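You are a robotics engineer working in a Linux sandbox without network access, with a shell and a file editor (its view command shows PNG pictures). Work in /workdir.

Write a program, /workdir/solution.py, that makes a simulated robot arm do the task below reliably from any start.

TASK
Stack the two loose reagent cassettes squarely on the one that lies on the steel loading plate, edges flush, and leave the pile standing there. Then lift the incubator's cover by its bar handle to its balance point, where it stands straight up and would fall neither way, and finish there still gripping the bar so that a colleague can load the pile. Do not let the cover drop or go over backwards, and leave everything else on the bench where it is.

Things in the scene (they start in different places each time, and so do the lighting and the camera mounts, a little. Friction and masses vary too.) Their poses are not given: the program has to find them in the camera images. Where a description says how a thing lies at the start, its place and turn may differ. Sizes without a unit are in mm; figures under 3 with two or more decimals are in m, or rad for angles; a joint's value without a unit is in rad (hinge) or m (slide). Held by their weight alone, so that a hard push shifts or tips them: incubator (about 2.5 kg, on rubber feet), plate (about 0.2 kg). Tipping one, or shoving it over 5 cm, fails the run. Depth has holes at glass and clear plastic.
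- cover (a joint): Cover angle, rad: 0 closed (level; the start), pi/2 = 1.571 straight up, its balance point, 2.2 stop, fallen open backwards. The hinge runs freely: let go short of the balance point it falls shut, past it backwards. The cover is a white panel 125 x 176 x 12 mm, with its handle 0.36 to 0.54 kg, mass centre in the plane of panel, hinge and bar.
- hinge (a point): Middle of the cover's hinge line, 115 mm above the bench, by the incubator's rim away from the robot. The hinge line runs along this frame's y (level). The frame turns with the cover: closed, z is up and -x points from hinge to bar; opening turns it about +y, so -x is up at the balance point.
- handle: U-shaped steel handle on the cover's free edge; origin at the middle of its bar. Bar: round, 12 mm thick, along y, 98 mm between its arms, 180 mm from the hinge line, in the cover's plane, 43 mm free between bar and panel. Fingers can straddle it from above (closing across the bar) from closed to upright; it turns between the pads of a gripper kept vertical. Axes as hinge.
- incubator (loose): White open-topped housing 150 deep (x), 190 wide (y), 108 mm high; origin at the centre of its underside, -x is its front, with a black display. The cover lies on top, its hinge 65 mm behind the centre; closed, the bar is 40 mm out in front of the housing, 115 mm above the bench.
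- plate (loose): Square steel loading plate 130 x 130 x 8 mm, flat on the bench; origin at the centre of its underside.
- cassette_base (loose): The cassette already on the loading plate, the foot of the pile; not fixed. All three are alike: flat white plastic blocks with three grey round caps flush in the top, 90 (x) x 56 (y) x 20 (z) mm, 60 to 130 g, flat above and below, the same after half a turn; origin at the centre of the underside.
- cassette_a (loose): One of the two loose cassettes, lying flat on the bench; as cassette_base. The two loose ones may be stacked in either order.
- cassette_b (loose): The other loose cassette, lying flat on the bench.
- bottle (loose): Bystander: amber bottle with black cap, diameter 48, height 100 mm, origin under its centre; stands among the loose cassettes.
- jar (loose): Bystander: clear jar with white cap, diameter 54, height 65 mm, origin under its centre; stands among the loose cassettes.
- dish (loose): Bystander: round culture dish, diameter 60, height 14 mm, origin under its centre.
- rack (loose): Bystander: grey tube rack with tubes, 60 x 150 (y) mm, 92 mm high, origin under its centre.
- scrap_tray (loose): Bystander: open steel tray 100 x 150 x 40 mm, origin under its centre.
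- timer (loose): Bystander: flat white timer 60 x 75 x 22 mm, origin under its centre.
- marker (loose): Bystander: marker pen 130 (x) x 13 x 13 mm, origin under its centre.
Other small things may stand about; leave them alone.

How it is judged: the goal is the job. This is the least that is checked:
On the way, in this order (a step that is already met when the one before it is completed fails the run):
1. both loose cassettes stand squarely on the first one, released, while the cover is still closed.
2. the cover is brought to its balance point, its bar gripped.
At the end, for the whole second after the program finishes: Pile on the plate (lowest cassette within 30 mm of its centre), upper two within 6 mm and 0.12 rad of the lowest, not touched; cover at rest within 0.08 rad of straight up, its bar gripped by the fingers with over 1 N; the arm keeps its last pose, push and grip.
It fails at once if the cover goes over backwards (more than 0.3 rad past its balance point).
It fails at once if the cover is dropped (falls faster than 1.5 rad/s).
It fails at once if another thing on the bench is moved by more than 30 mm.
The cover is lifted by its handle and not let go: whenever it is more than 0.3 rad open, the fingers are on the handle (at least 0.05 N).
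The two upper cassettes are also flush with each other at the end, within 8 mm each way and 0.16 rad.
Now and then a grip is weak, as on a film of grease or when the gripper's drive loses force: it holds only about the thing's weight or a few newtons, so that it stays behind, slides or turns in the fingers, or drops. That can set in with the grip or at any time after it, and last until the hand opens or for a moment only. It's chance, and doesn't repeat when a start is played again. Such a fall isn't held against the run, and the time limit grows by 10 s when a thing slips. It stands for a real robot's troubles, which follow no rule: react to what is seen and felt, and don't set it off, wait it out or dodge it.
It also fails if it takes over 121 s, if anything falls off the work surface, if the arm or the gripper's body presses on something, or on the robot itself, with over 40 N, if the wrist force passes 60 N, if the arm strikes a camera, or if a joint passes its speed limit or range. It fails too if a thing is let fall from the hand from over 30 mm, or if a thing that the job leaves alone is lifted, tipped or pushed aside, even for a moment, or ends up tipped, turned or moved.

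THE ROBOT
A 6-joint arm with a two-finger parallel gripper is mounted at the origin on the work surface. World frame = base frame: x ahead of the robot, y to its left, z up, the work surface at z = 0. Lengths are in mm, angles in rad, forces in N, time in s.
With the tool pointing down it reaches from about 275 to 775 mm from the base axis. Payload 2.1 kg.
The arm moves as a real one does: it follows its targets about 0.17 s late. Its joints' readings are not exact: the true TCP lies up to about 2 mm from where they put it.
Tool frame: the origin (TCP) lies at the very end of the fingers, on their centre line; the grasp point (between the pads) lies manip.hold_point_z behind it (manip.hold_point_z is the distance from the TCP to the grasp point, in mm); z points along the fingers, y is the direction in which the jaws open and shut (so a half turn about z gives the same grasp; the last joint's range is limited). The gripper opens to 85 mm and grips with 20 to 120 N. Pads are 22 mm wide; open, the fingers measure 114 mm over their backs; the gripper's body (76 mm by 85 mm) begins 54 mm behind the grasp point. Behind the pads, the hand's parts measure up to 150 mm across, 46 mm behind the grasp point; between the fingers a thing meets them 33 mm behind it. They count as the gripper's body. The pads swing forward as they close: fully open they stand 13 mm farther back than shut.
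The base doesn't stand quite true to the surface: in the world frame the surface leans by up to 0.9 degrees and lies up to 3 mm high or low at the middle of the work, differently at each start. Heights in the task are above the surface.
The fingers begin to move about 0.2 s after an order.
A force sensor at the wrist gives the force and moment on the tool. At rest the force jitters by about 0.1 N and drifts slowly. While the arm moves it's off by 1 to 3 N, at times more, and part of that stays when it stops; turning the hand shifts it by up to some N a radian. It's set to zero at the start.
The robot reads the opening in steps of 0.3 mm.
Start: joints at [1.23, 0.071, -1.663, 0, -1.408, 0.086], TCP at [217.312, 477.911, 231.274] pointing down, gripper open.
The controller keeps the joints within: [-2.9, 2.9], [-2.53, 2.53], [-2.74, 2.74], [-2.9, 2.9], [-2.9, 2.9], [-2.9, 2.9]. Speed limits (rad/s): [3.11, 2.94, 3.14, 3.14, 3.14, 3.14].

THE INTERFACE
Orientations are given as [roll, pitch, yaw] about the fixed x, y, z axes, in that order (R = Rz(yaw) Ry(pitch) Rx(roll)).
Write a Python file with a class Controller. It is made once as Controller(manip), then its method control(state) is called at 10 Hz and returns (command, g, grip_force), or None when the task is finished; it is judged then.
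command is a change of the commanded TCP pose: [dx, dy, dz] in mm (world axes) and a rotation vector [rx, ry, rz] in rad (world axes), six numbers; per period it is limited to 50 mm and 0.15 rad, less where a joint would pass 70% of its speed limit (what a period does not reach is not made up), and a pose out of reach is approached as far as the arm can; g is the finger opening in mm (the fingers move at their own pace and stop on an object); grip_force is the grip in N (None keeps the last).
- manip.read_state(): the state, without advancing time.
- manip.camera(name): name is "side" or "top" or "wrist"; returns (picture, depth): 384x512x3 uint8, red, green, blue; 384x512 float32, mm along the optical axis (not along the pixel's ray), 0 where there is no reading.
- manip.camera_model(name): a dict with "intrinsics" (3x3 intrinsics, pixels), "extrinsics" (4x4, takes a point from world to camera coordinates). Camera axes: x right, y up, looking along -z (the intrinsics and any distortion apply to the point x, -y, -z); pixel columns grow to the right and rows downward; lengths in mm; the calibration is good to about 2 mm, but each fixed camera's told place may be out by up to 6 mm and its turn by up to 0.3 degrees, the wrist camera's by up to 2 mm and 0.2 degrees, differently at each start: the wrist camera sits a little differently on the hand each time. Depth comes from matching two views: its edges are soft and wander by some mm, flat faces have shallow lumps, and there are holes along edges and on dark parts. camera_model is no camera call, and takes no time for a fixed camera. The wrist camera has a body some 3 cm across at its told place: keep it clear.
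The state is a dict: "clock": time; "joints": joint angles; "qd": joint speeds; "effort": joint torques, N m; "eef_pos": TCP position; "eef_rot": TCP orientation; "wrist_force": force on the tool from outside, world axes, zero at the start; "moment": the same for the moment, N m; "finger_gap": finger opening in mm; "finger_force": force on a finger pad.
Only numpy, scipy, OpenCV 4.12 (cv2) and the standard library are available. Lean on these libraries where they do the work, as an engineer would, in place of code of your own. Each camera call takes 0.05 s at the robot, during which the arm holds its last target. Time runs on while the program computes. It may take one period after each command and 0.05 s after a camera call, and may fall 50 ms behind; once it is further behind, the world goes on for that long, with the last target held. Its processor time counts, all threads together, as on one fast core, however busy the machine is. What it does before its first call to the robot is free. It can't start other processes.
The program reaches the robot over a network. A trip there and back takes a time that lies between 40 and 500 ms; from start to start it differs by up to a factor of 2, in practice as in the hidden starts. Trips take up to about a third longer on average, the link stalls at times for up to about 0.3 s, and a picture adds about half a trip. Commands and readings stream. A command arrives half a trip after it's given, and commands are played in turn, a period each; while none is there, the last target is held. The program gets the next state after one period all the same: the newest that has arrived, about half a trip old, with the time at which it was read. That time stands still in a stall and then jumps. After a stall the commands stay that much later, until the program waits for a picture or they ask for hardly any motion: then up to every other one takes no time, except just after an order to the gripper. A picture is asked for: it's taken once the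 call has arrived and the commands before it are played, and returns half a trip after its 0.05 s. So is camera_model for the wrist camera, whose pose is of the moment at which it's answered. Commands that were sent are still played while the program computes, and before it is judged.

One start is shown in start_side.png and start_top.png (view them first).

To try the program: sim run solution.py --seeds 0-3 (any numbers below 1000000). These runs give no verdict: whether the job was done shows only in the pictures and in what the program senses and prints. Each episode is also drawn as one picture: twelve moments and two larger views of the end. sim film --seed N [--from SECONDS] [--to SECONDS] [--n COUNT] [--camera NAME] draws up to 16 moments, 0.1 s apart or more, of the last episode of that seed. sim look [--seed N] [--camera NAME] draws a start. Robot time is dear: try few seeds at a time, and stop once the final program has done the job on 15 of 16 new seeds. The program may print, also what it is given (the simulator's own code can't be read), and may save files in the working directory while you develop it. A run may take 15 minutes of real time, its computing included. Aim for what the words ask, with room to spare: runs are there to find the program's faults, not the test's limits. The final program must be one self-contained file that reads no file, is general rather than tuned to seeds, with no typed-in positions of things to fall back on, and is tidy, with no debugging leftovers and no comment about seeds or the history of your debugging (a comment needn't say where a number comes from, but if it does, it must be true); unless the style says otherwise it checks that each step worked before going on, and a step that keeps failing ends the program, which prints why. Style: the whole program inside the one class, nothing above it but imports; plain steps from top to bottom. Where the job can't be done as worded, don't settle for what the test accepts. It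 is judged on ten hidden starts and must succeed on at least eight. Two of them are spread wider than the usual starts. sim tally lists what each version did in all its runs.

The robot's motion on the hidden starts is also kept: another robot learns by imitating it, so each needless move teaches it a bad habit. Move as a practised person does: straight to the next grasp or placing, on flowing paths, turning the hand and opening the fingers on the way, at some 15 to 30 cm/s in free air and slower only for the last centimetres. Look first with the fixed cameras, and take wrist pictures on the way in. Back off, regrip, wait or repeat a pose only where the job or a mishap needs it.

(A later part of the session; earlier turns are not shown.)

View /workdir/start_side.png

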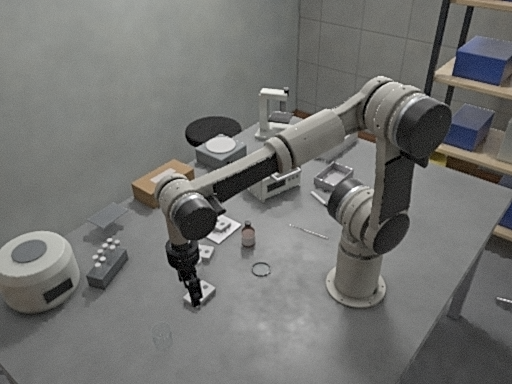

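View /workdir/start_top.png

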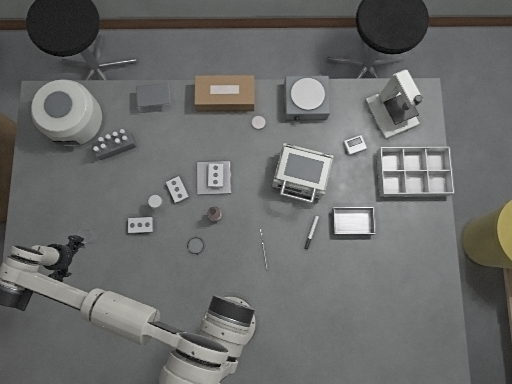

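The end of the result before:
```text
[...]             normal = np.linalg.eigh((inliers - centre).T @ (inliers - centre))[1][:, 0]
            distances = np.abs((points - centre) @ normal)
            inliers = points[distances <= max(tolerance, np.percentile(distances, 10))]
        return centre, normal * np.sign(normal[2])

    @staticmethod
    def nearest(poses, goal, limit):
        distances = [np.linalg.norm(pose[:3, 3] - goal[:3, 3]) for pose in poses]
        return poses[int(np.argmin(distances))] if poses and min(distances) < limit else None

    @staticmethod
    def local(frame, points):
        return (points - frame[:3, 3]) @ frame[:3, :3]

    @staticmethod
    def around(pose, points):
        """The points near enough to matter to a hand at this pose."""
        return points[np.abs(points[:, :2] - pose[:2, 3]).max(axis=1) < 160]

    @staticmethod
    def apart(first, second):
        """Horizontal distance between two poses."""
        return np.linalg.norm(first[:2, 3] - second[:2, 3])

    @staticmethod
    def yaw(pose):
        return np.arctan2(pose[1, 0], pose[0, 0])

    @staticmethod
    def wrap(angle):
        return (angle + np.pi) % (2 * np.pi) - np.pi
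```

```bash
cd /workdir && cat > mont.py <<'E'
import cv2, numpy as np, glob
for name, seeds in (("a",range(400,404)),("b",range(404,408)),("c",range(408,412)),("d",range(412,416))):
    ims=[]
    for s in seeds:
        f=sorted(glob.glob(f"pics/film_*_{s}.png"))[-1]
        im=cv2.imread(f); h=im.shape[0]
        p=im[int(h*0.6):].copy()
        cv2.putText(p,str(s),(10,60),0,1,(0,0,255),2)
        ims.append(p)
    cv2.imwrite(f"pics/mont_{name}.png",np.vstack(ims))
    print(np.vstack(ims).shape)
E
python3 mont.py; sim tally | tail -20
```

View /workdir/pics/mont_a.png

```text
(1800, 1200, 3)
(1800, 1200, 3)
(1800, 1200, 3)
(1800, 1200, 3)
version 1, probe0.py: 6 runs, on seeds 0-5; peak wrist force 0 N, highest fall 0 mm, largest shift of a thing to be left alone 0 mm
version 2, probe1.py: 2 runs, on seeds 1,4; peak wrist force 1 N, highest fall 0 mm, largest shift of a thing to be left alone 0 mm
version 3, dev.py: 1 runs, on seeds 1; peak wrist force 26 N, highest fall 0 mm, largest shift of a thing to be left alone 0 mm
version 4, dev.py: 4 runs, on seeds 0,2-3,5; peak wrist force 14 N, highest fall 0 mm, largest shift of a thing to be left alone 0 mm
version 5, dev.py: 4 runs, on seeds 0,5,117,120; peak wrist force 15 N, highest fall 0 mm, largest shift of a thing to be left alone 0 mm
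version 6, dev.py: 4 runs, on seeds 0,2,5,117; peak wrist force 61 N, highest fall 75 mm, largest shift of a thing to be left alone 7 mm
version 7, dev.py: 4 runs, on seeds 0,2,5,117; peak wrist force 27 N, highest fall 17 mm, largest shift of a thing to be left alone 0 mm
version 8, dev.py: 2 runs, on seeds 109,124; peak wrist force 60 N, highest fall 0 mm, largest shift of a thing to be left alone 0 mm
version 9, dev.py: 2 runs, on seeds 109,124; peak wrist force 34 N, highest fall 0 mm, largest shift of a thing to be left alone 0 mm
version 10, dev.py: 6 runs, on seeds 200-205; peak wrist force 15 N, highest fall 0 mm, largest shift of a thing to be left alone 0 mm
version 11, dev.py: 8 runs, on seeds 300-307; peak wrist force 14 N, highest fall 0 mm, largest shift of a thing to be left alone 0 mm
version 12, solution.py as it stands: 16 runs, on seeds 400-415; peak wrist force 16 N, highest fall 0 mm, largest shift of a thing to be left alone 0 mm
```

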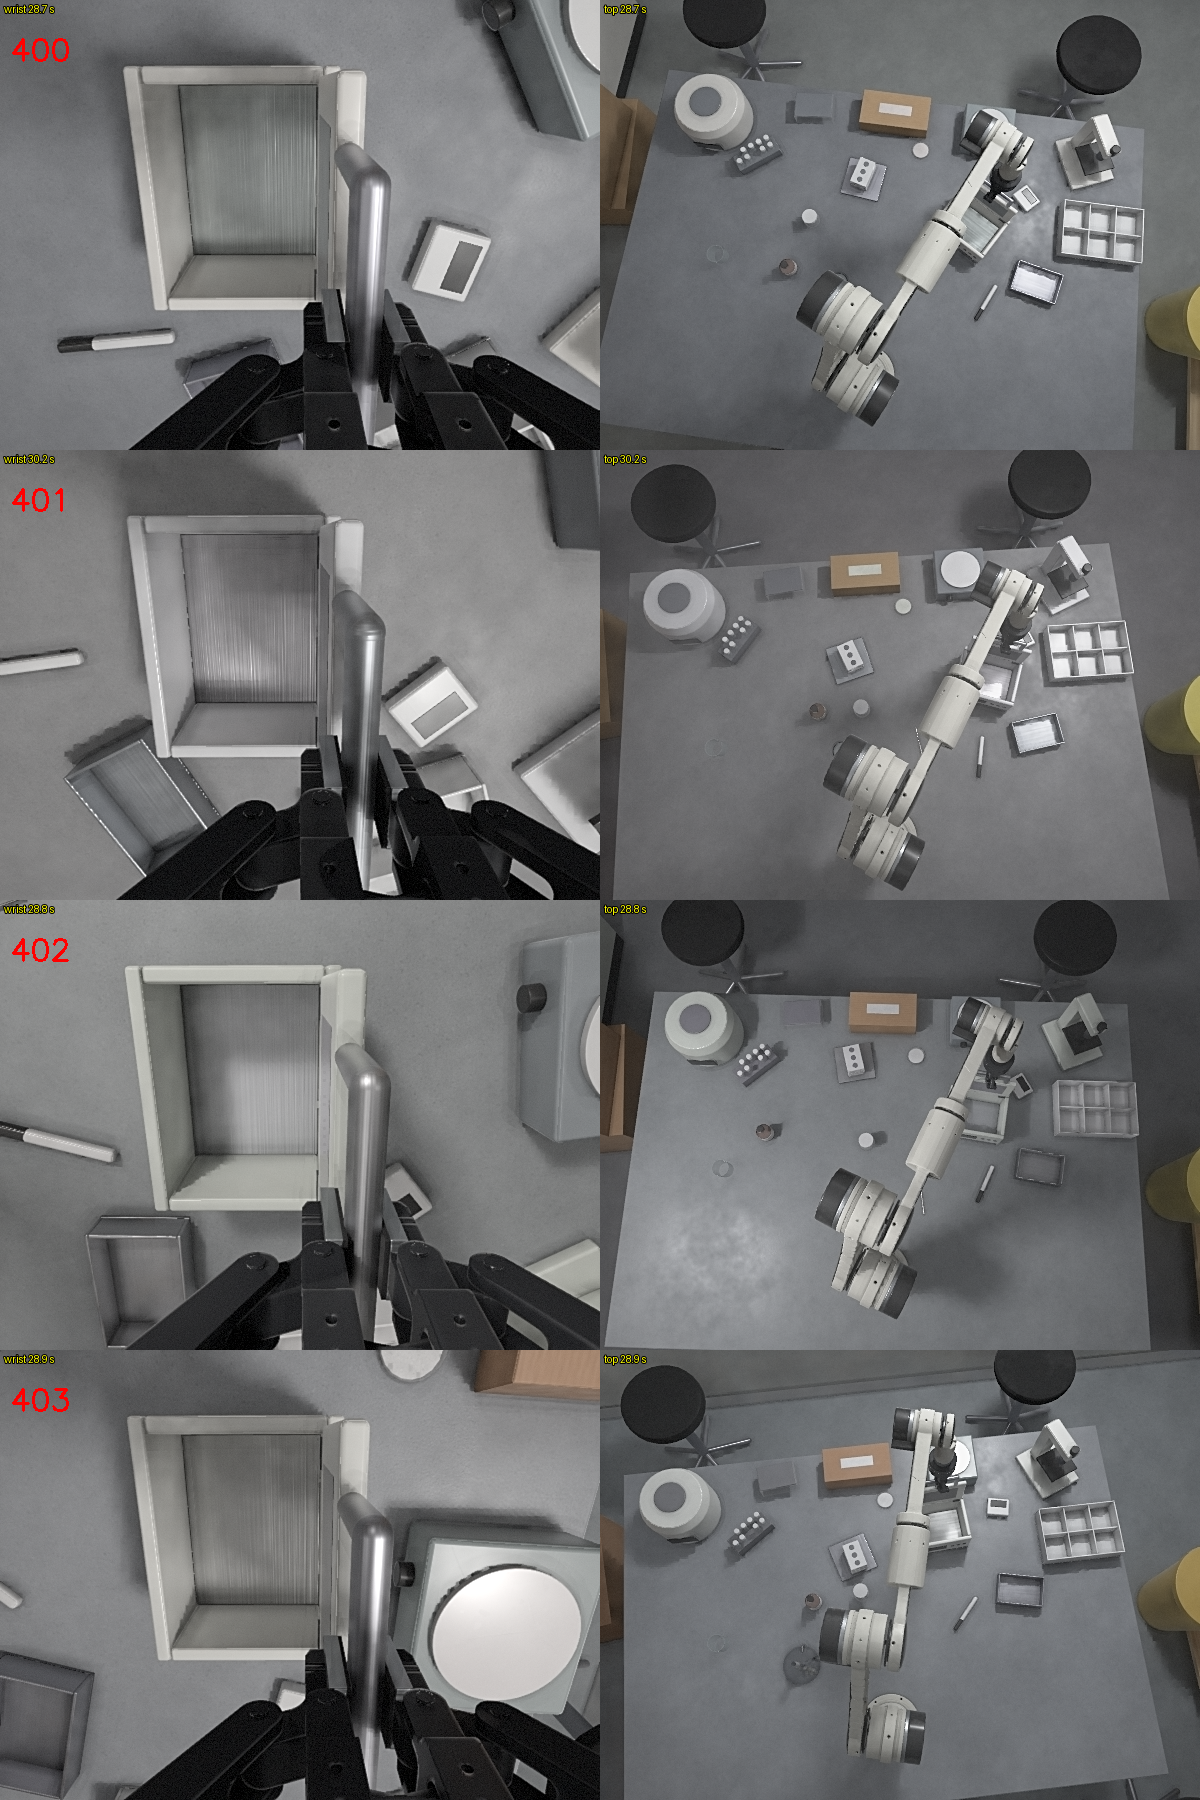

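View /workdir/pics/mont_b.png

View /workdir/pics/mont_c.png

View /workdir/pics/mont_d.png

```bash
cd /workdir && sed -n 283,526p solution.py
```

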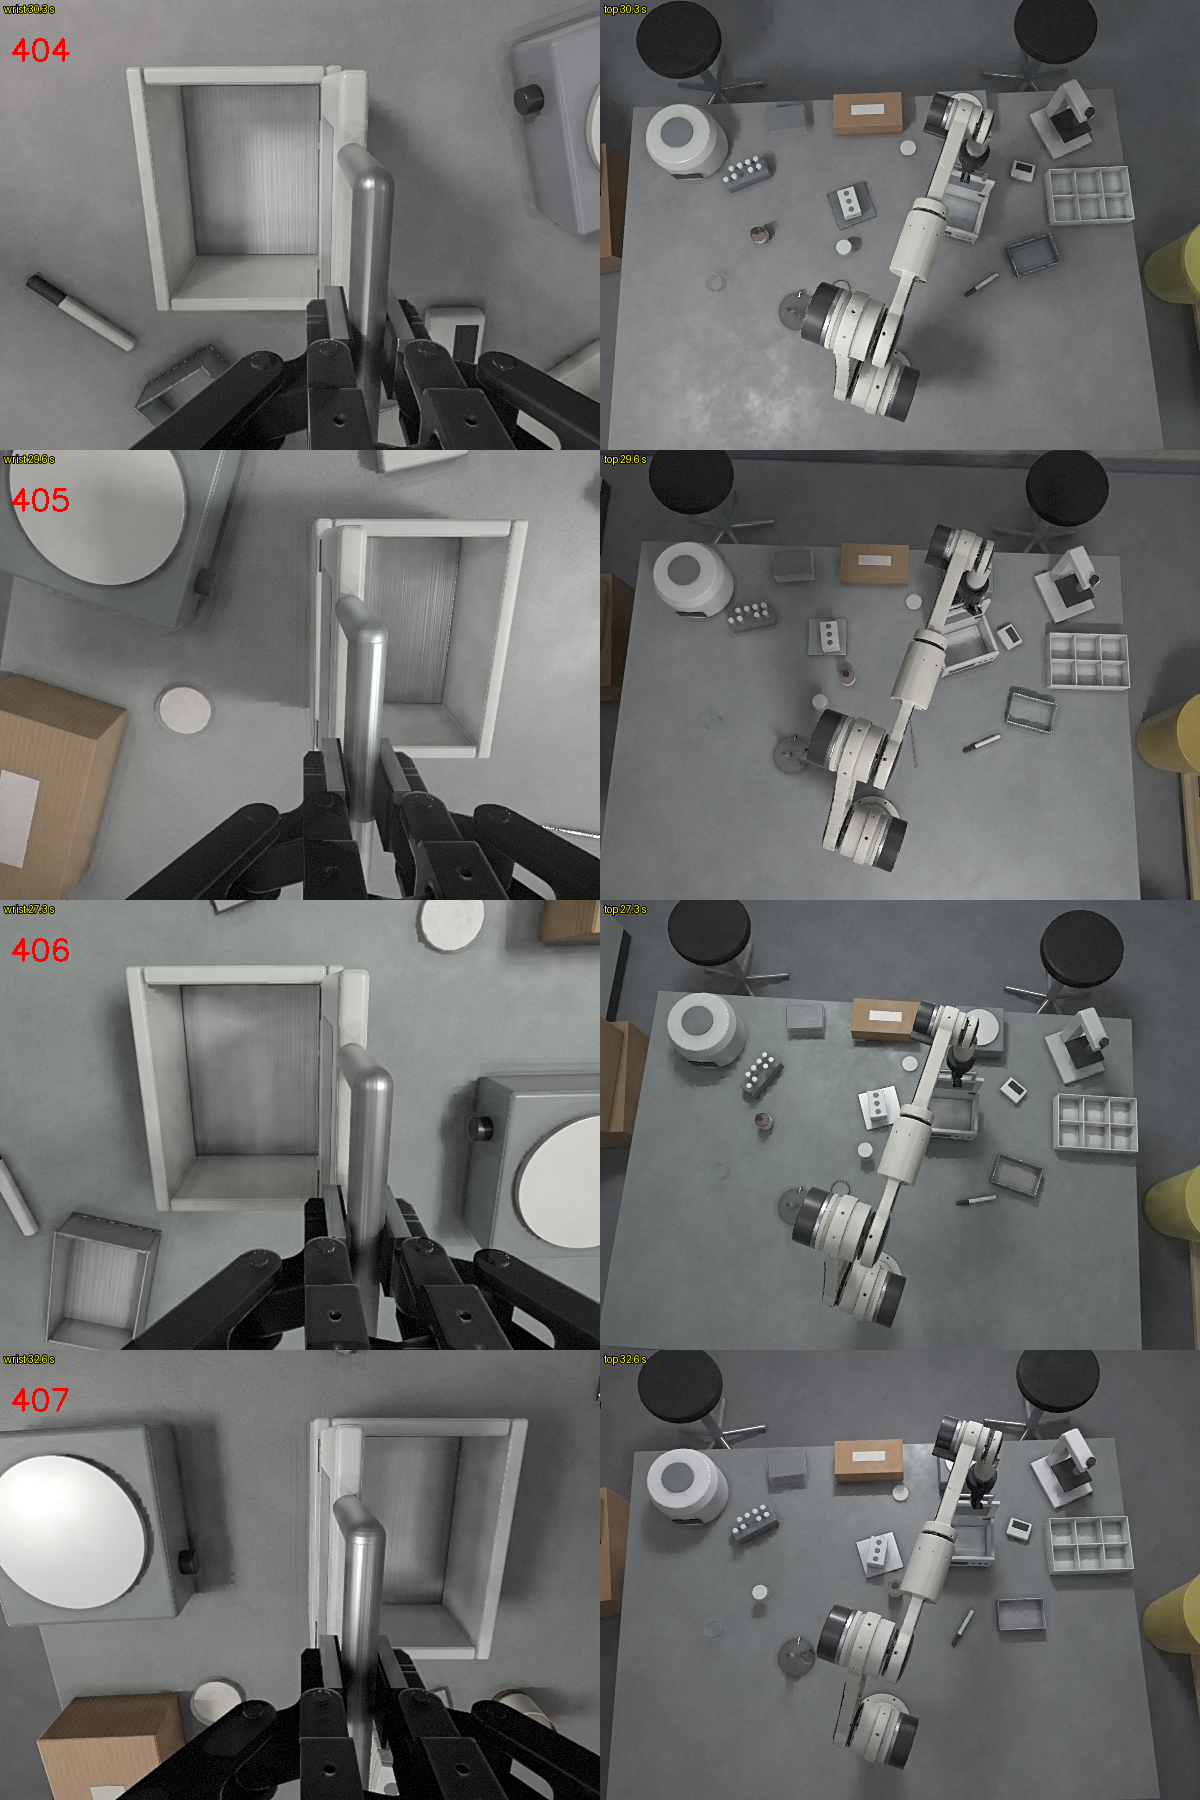

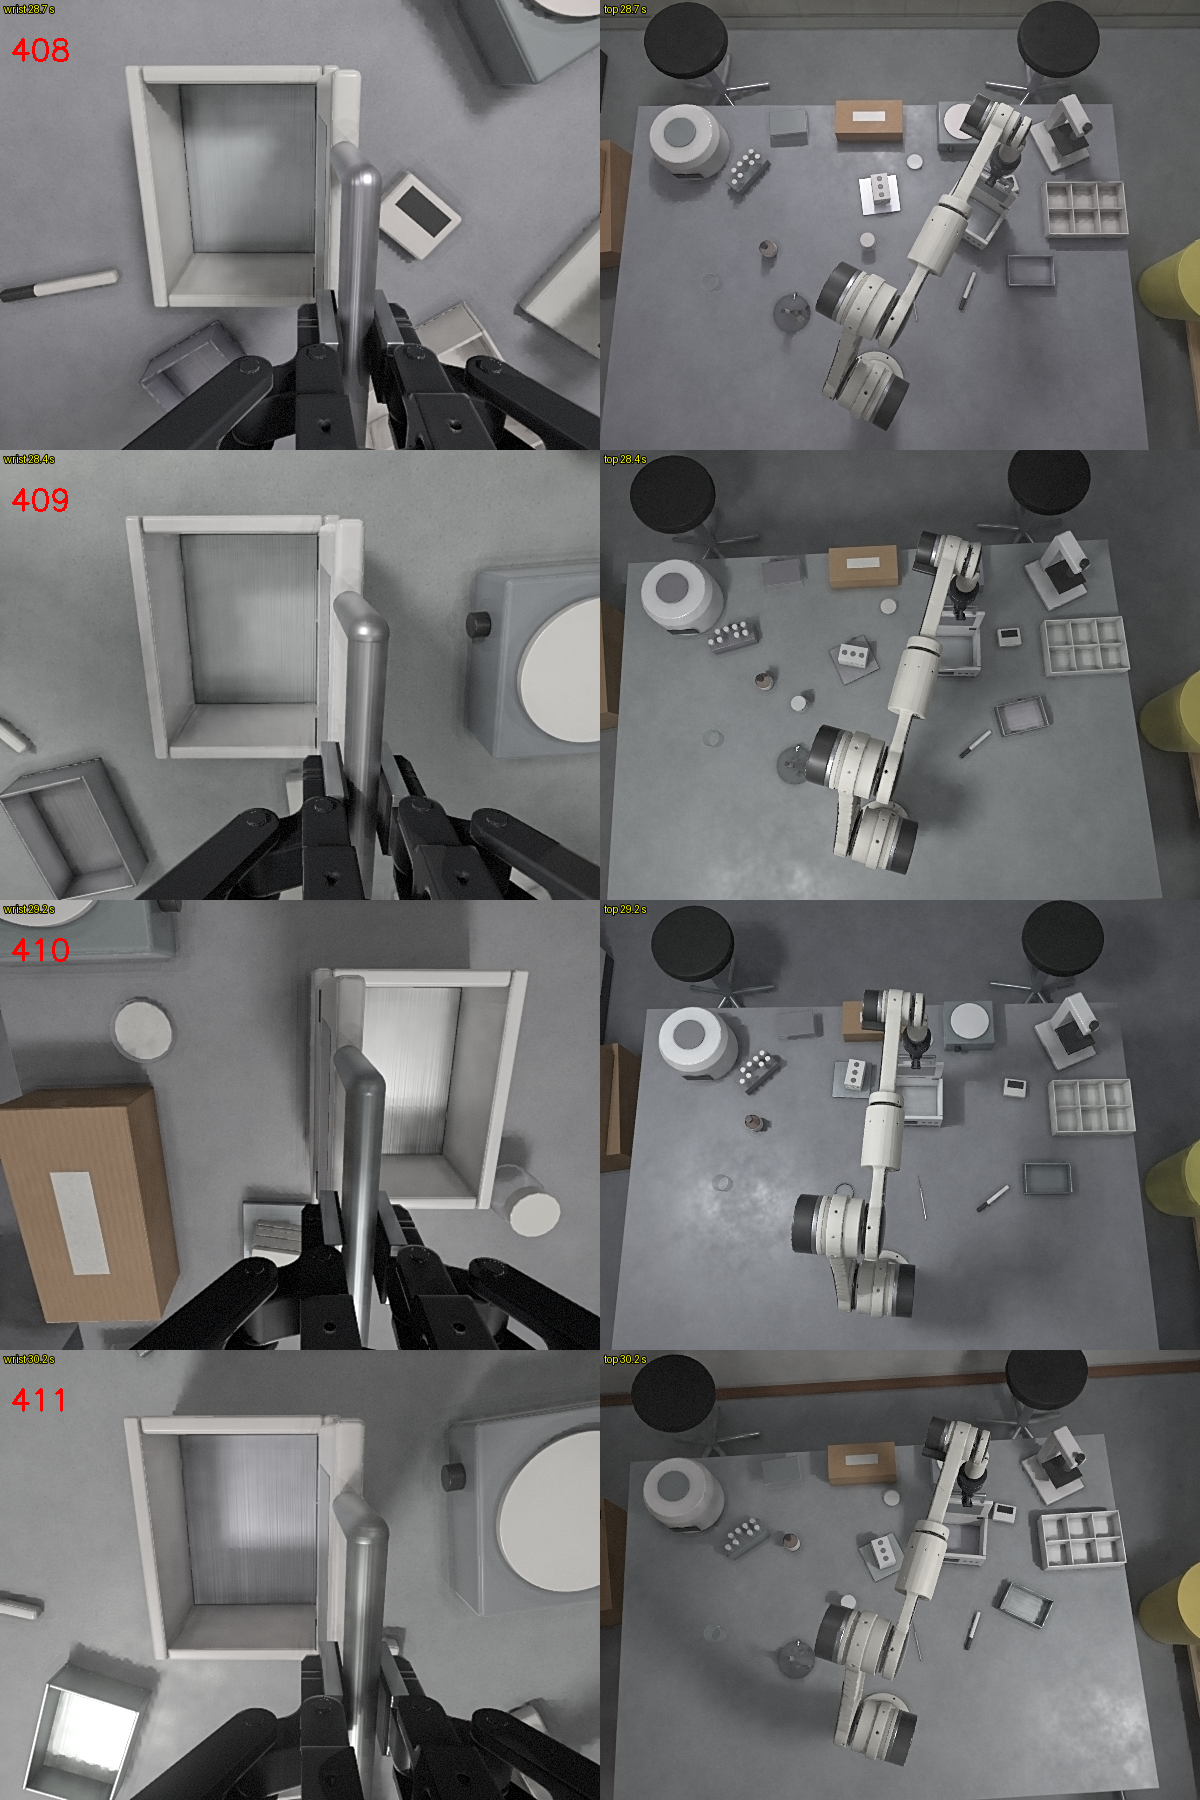

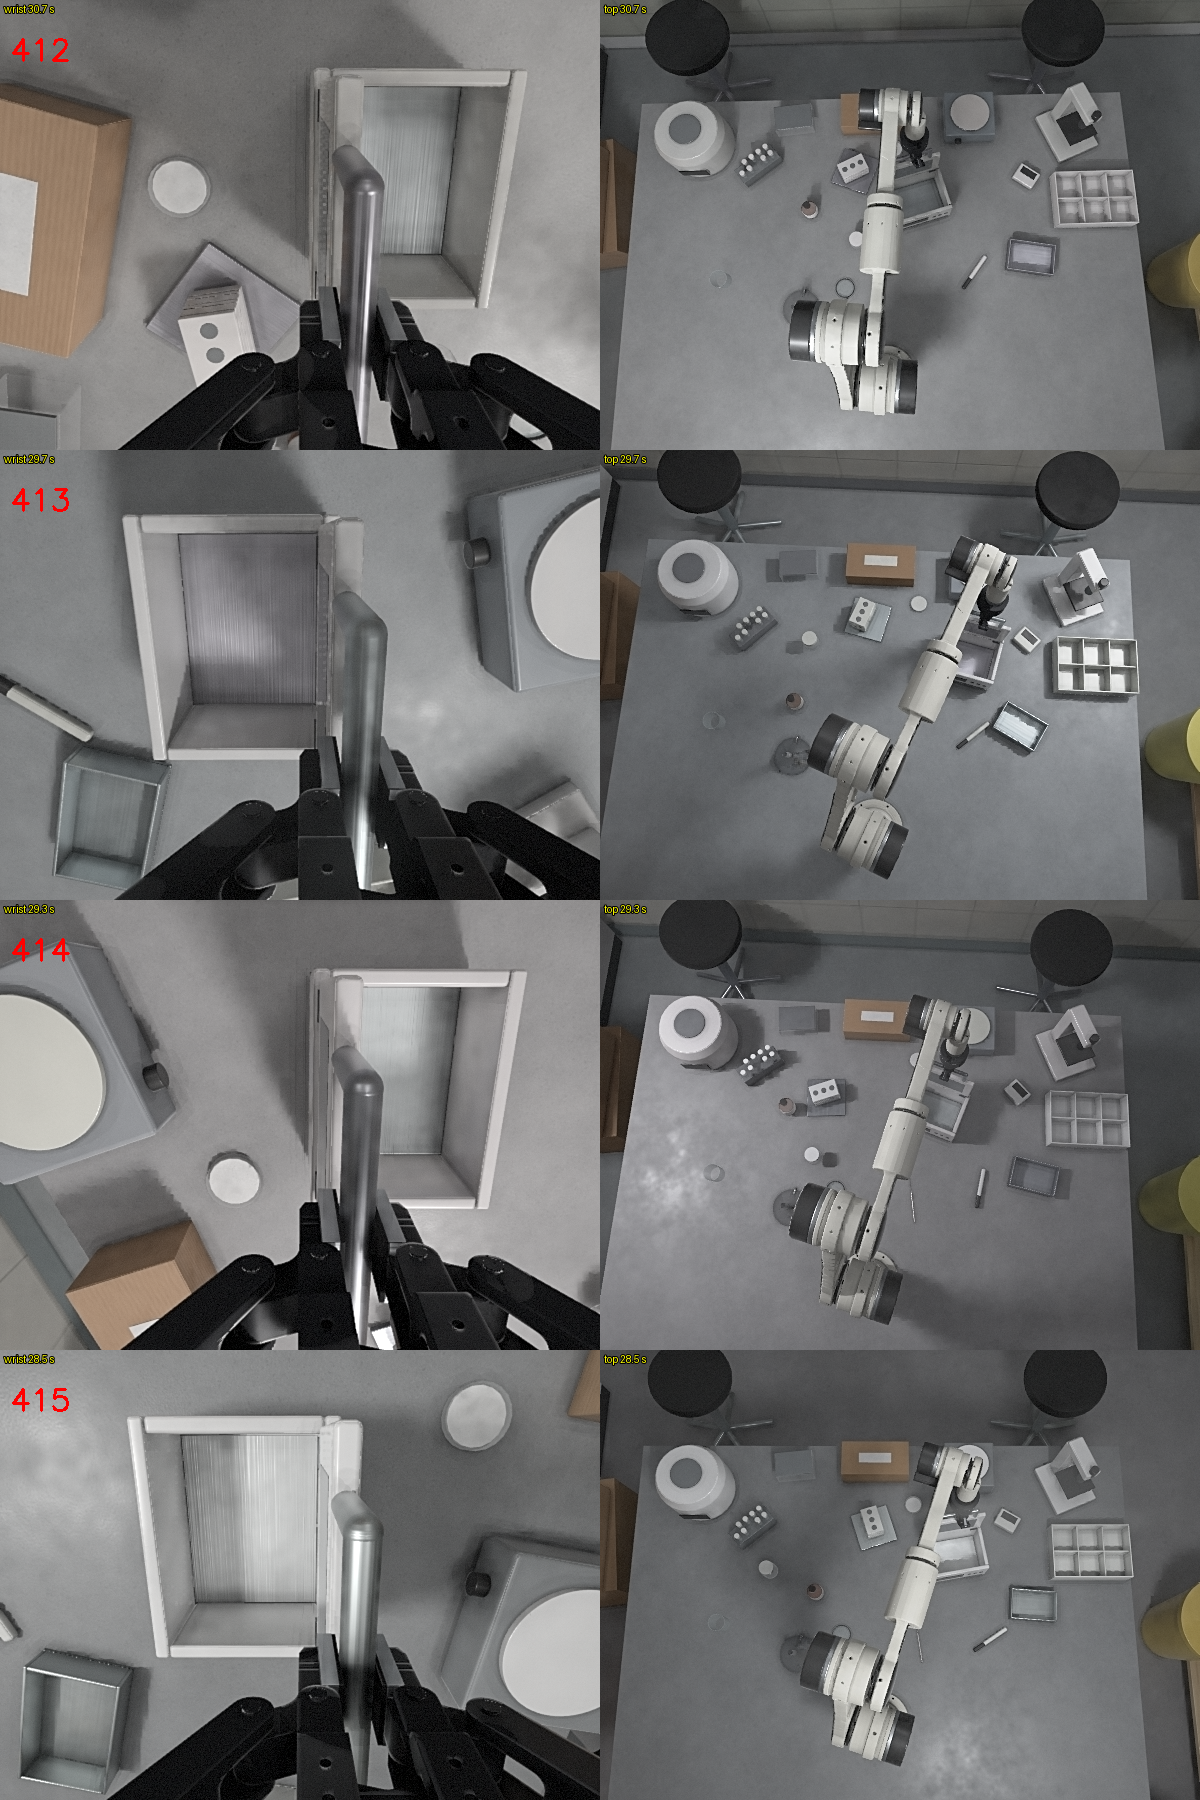

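```text
        options = []
        for yaw in self.yaw(self.pile[-1]) + np.array([0, np.pi]):
            hover = self.pile_hover(yaw)
            detour = self.apart(start, hover) + self.PILE_LOOK_BACK - self.apart(start, self.pile[-1])
            options.append((self.leg_time(start, hover) + 2 * detour / self.SPEED, yaw))
        return min(options)

    def grasp_yaw(self, cassette):
        """The better way round to grip a cassette, counting the way on to the pile and the camera's room."""
        def cost(yaw):
            grasp = self.level(cassette[:3, 3], yaw)
            cramped = self.clearance(self.hand(grasp, self.CASSETTE_DEPTH), self.obstacles, self.NARROW) < 10
            return self.leg_time(self.target, grasp) + self.place_yaw(grasp)[0] + 2.0 * cramped
        return min(self.yaw(cassette) + np.array([0, np.pi]), key=cost)

    def choose_grasp(self, cassette, view):
        """(tool pose, opening): straight down on the cassette's middle if there is room for the
        hand, here and at the pile; otherwise nearer one end, or leaning towards it."""
        own_hand = cv2.dilate(np.uint8((view.depth > 0) & (view.depth < 165)), np.ones((21, 21)))
        usable = cv2.erode(np.uint8(view.depth > 0), np.ones((3, 3))) > own_hand
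        points = view.points[::3, ::3][usable[::3, ::3]]
        inside = np.abs(self.local(cassette, points)) < (self.LENGTH / 2 + 5, self.WIDTH / 2 + 5, 40)
        points = points[~inside.all(axis=1)] - 5.0 * self.up  # less room is needed below than beside
        tall = self.obstacles[self.height(self.obstacles) > 50]
        walls = np.vstack([tall - drop * self.up for drop in (0, 15, 30, 45)])

        frame = self.turned_like(cassette, self.level(cassette[:3, 3], self.nearest_yaw(self.yaw(cassette), cassette)))
        goal = self.level(self.pile[-1][:3, 3] + self.THICKNESS * self.up, self.place_yaw(frame)[1])
        here, there = self.around(frame, np.vstack([points, walls])), self.around(goal, walls)
        ways = [(0, 0), (10, 0), (20, 0), (10, 0.25), (20, 0.25), (30, 0), (20, 0.45), (30, 0.45)]
        options = []
        for (along, lean), side, lift, opening in product(ways, (1, -1), (0, 5), (self.WIDE, self.NARROW)):
            pads = self.shift(side * along, 0, lift - self.THICKNESS / 2) @ self.spin(side * lean, "y")
            grip = self.hand(pads, self.CASSETTE_DEPTH - self.THICKNESS / 2)
            room = min(self.clearance(frame @ grip, here, opening), self.clearance(goal @ grip, there, self.NARROW))
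            if room > 6.0:
                return frame @ grip, opening
            options.append((room - 0.04 * len(options), frame @ grip, opening))
        return max(options, key=lambda option: option[0])[1:]

    def clearance(self, pose, points, opening):
        """The distance from the hand and its load to the nearest point; negative inside them."""
        x, y, z = self.local(pose, points).T
        parts = [(x, 12, y, opening / 2 + 14.5, z + 4),    # fingers: half sizes, height over the TCP
                 (x, 14, y, opening / 2 + 23, z + 38),     # their links
                 (x, 18, y, opening / 2 + 32.5, z + 47),   # knuckles
                 (x, 18, y, 70, z + 85),                   # their drive
                 (x, 38, y, 43, z + 70),                   # body
                 (x - 82, 22, y, 40, z + 120)]             # camera
        if self.held is not None:
            x, y, z = self.local(pose @ self.held, points).T
            parts.append((x, self.LENGTH / 2, y, self.WIDTH / 2, -z - self.THICKNESS))
        gaps = np.array([(np.abs(x) - half_x, np.abs(y) - half_y, below) for x, half_x, y, half_y, below in parts])
        return (np.linalg.norm(np.maximum(gaps, 0), axis=1) + np.minimum(gaps.max(axis=1), 0)).min(initial=100.0)

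    # ---------------------------------------------------------------- moving

    def travel(self, goal, going=lambda: True):
        """Go to `goal`, or as near above it as there is room, by the shortest way that clears
        everything; a load is kept low. False if `going` fails on the way."""
        start, loaded = self.target, self.held is not None
        opening = self.WIDTH if loaded else max(self.opening, self.state["finger_gap"])
        # Cassettes are measured closely, so they get half the margin above them.
        cassettes = np.vstack([self.outline(c) for c in self.pile + self.loose]) - self.up * (self.MARGIN / 2 + 1)
        points = np.vstack([self.obstacles, self.glass, cassettes])

        def room_at(pose):
            return self.clearance(pose, self.around(pose, points), opening)

        while room_at(goal) < self.MARGIN - 6:
            goal = self.raised(goal, 5.0)
        ends = [(end, room_at(end) - 2) for end in (start, goal)]
        first, last = start[:3, 3], goal[:3, 3]
        sideways = np.cross(self.up, last - first) / max(self.apart(start, goal), 100.0)
        lowest = last[2] if loaded else (first[2] + last[2]) / 2
        detours = [(rise, 0) for rise in range(0, 201, 20)]
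        if loaded:
            detours += product((0, 20, 40), (40, -40, 80, -80, 120, -120))
        for rise, swerve in sorted(detours, key=lambda detour: 2 * detour[0] + abs(detour[1])):
            over = [np.r_[p[:2], max(lowest + rise, p[2])] for p in (first, last)]
            inner = [over[0] + swerve * sideways, over[1] + swerve * sideways] if loaded or rise > 40 else []
            path = self.curve([first, over[0], *inner, over[1], last], goal)
            if all(room_at(pose) >= min(self.MARGIN, *(room + 0.4 * self.apart(pose, end) for end, room in ends))
                   for pose in path[::4]):
                break
        return (yield from self.follow(path, 0.0, going))

    def approach(self, goal):
        """A path that lines up with `goal` early and arrives along the fingers."""
        start, end = self.target[:3, 3], goal[:3, 3]
        back = -goal[:3, 2] * max((end - start) @ goal[:3, 2] - 8.0, 8.0)
        return self.curve([start, end + back, end + 0.8 * back, end + 0.4 * back, end], goal, turn=(0, 0.6))

    def curve(self, knots, goal, turn=(0.05, 0.95)):
        """Poses along a Bezier curve; the hand turns to `goal` between the fractions in `turn`."""
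        t = np.linspace(0, 1, 121)
        share = np.clip((t - turn[0]) / (turn[1] - turn[0]), 0, 1)
        turning = Slerp([0, 1], Rotation.from_matrix([self.target[:3, :3], goal[:3, :3]]))
        poses = np.tile(np.eye(4), (len(t), 1, 1))
        poses[:, :3, :3] = turning(share ** 2 * (3 - 2 * share)).as_matrix()
        poses[:, :3, 3] = BPoly(np.array(knots, float)[:, None], [0, 1])(t)
        return poses

    def follow(self, path, soft, going=lambda: True):
        """Run along a path, slowly over the last `soft` mm. Brakes, and is False, if `going` fails."""
        rotations = Rotation.from_matrix(path[:, :3, :3])
        turns = (rotations[1:] * rotations[:-1].inv()).magnitude()
        lengths = np.linalg.norm(np.diff(path[:, :3, 3], axis=0), axis=1)
        lengths = np.maximum(lengths, turns * self.SPEED / self.TURN_SPEED) + 1e-6
        done = np.cumsum(lengths) - lengths / 2
        left = lengths.sum() - done
        speeds = np.minimum(np.sqrt(2 * self.ACCELERATION * np.minimum(done, left)), self.SPEED)
        if soft:
            braking = 2 * self.ACCELERATION * np.maximum(left - soft, 0)
            speeds = np.minimum(speeds, np.sqrt(self.SOFT_SPEED ** 2 + braking))
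        times = np.r_[0, np.cumsum(lengths / speeds)]
        turning = Slerp(times, rotations)

        def pose_at(time):
            time = min(time, times[-1])
            return self.pose(turning(time).as_matrix(), [np.interp(time, times, p) for p in path[:, :3, 3].T])

        ticks = np.linspace(0, times[-1], int(times[-1] / self.PERIOD) + 2)
        for now, then in zip(ticks, ticks[1:]):
            if not going():
                for share in (0.6, 0.9):
                    yield self.command(pose_at(now + share * (then - now)))
                return False
            yield self.command(pose_at(then))
        return True

    def command(self, pose):
        move = pose[:3, 3] - self.target[:3, 3]
        turn = Rotation.from_matrix(pose[:3, :3] @ self.target[:3, :3].T).as_rotvec()
        self.target = pose
        return np.r_[move, turn], self.opening, self.GRIP

    def wait(self, periods):
        for _ in range(periods):
            yield self.command(self.target)

    def settle(self):
        """Wait until the readings have caught up with the commands."""
        for _ in range(12):
            if np.linalg.norm(self.state["eef_pos"] - self.target[:3, 3]) < 3.0:
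                return
            yield from self.wait(1)

    def close_on(self, width):
        """Shut the fingers. True once they press firmly on something of the right width."""
        self.opening = 0.0
        stopped = 0
        for _ in range(30):
            yield from self.wait(1)
            if self.grips(width):
                return True
            stopped += self.state["finger_gap"] < width + 4
            if stopped > 6:
                break
        return False

    def holds(self, width):
        """Whether the thing is still between the fingers."""
        return self.state["finger_gap"] > width - 4

    def carrying(self):
        """Whether the cassette is still in the hand; notes where it last was."""
        if self.holds(self.WIDTH):
            self.last_held = self.tool_pose()
        return self.holds(self.WIDTH)

    def grips(self, width):
        """Whether the fingers press firmly on it."""
        return (self.holds(width) and self.state["finger_gap"] < width + 4
                and self.state["finger_force"] > 0.6 * self.GRIP)

    def release(self, opening):
        """Open the fingers; commands play in turn, so they are free before the next move starts."""
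        self.opening, self.held = opening, None
        yield from self.wait(3)

    # ---------------------------------------------------------------- seeing

    def top_view(self):
        model = self.manip.camera_model("top")
        return self.view(*self.manip.camera("top"), model["intrinsics"], np.linalg.inv(model["extrinsics"]))

    def wrist_view(self):
        """Let the arm's lag run out, take a picture, and go on from the pose that is read."""
        yield from self.wait(3)
        picture, depth = self.manip.camera("wrist")
        self.state = self.manip.read_state()
        self.target = self.tool_pose()
        return self.view(picture, depth, self.lens, self.target @ self.mount)

    def view(self, picture, depth, lens, camera):
        """A picture with its world points; `rays` maps (column, row, 1) to a ray of unit depth."""
        rays = camera[:3, :3] @ np.diag([1.0, -1.0, -1.0]) @ np.linalg.inv(lens)
        rows, columns = np.indices(depth.shape)
        points = np.dstack([columns * depth, rows * depth, depth]) @ rays.T + camera[:3, 3]
        return SimpleNamespace(grey=cv2.cvtColor(picture, cv2.COLOR_RGB2GRAY), depth=depth, points=points,
                               rays=rays, eye=camera[:3, 3], focal=lens[0, 0])

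    def project(self, view, frame, x, y):
        """Columns, rows and depths, in a view, of the points x, y of a frame's plane."""
        points = np.dstack([x, y]) @ frame[:3, :2].T + frame[:3, 3]
        columns, rows, depths = np.moveaxis((points - view.eye) @ np.linalg.inv(view.rays).T, -1, 0)
        return np.float32(columns / depths), np.float32(rows / depths), depths

    def find_bench(self, view):
        points = view.points[::3, ::3].reshape(-1, 3)
        near = (np.abs(points[:, 2]) < 25) & (np.hypot(points[:, 0], points[:, 1]) < 850)
        self.bench, self.up = self.fit_plane(points[near], (10, 6, 4, 4))

    def find_obstacles(self, view):
        """Points on the tops of all things but the cassettes, and over the holes that glass leaves."""
        heights = cv2.medianBlur(np.float32(np.where(view.depth > 0, self.height(view.points), 0)), 3)
        solid = view.points[(view.depth > 0) & (heights > 15)]
        for cassette in self.pile + self.loose:
            inside = np.abs(self.local(cassette, solid)) < (self.LENGTH / 2 + 12, self.WIDTH / 2 + 12, 25)
            solid = solid[~inside.all(axis=1)]
        own_arm = np.linalg.norm(solid[:, :2], axis=1) < 150
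        own_arm |= (self.height(solid) > 170) & (solid[:, 0] < self.home[0, 3] + 150)
        solid = np.vstack([solid[~own_arm], *self.find_bottles(view, heights)])
        solid = solid[np.argsort(-solid[:, 2])]
        solid = solid[np.unique(np.round(solid[:, :2] / 6) @ (1000, 1), return_index=True)[1]]

        rows, columns = np.nonzero(cv2.erode(np.uint8(view.depth == 0), np.ones((3, 3))))
        rays = np.c_[columns, rows, np.ones(len(rows))] @ view.rays.T
        return solid, view.eye + rays * ((self.GLASS_HEIGHT - self.height(view.eye)) / (rays @ self.up))[:, None]

    def find_bottles(self, view, heights):
        """Rings of points for bottles: the depth shows only a small cap with a hole round it."""
        _, labels = cv2.connectedComponents(np.uint8(np.abs(heights - self.BOTTLE_HEIGHT) < 15))
        holes = cv2.blur(np.float32(view.depth == 0), (13, 13))
        angles = np.linspace(0, 2 * np.pi, 24, endpoint=False)
        ring = self.BOTTLE_RADIUS * np.c_[np.cos(angles), np.sin(angles), 0 * angles]
        sizes = np.bincount(labels.ravel())
        for label in np.nonzero((sizes > 8) & (sizes < 90))[0]:
            cap = (labels == label) & (view.depth > 0)
            if cap.any() and holes[cap].mean() > 0.2 and np.ptp(view.points[cap][:, :2], axis=0).max() < 40:
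                yield view.points[cap].mean(axis=0) + np.vstack([ring, ring / 2])

    def align_survey(self, offset):
```

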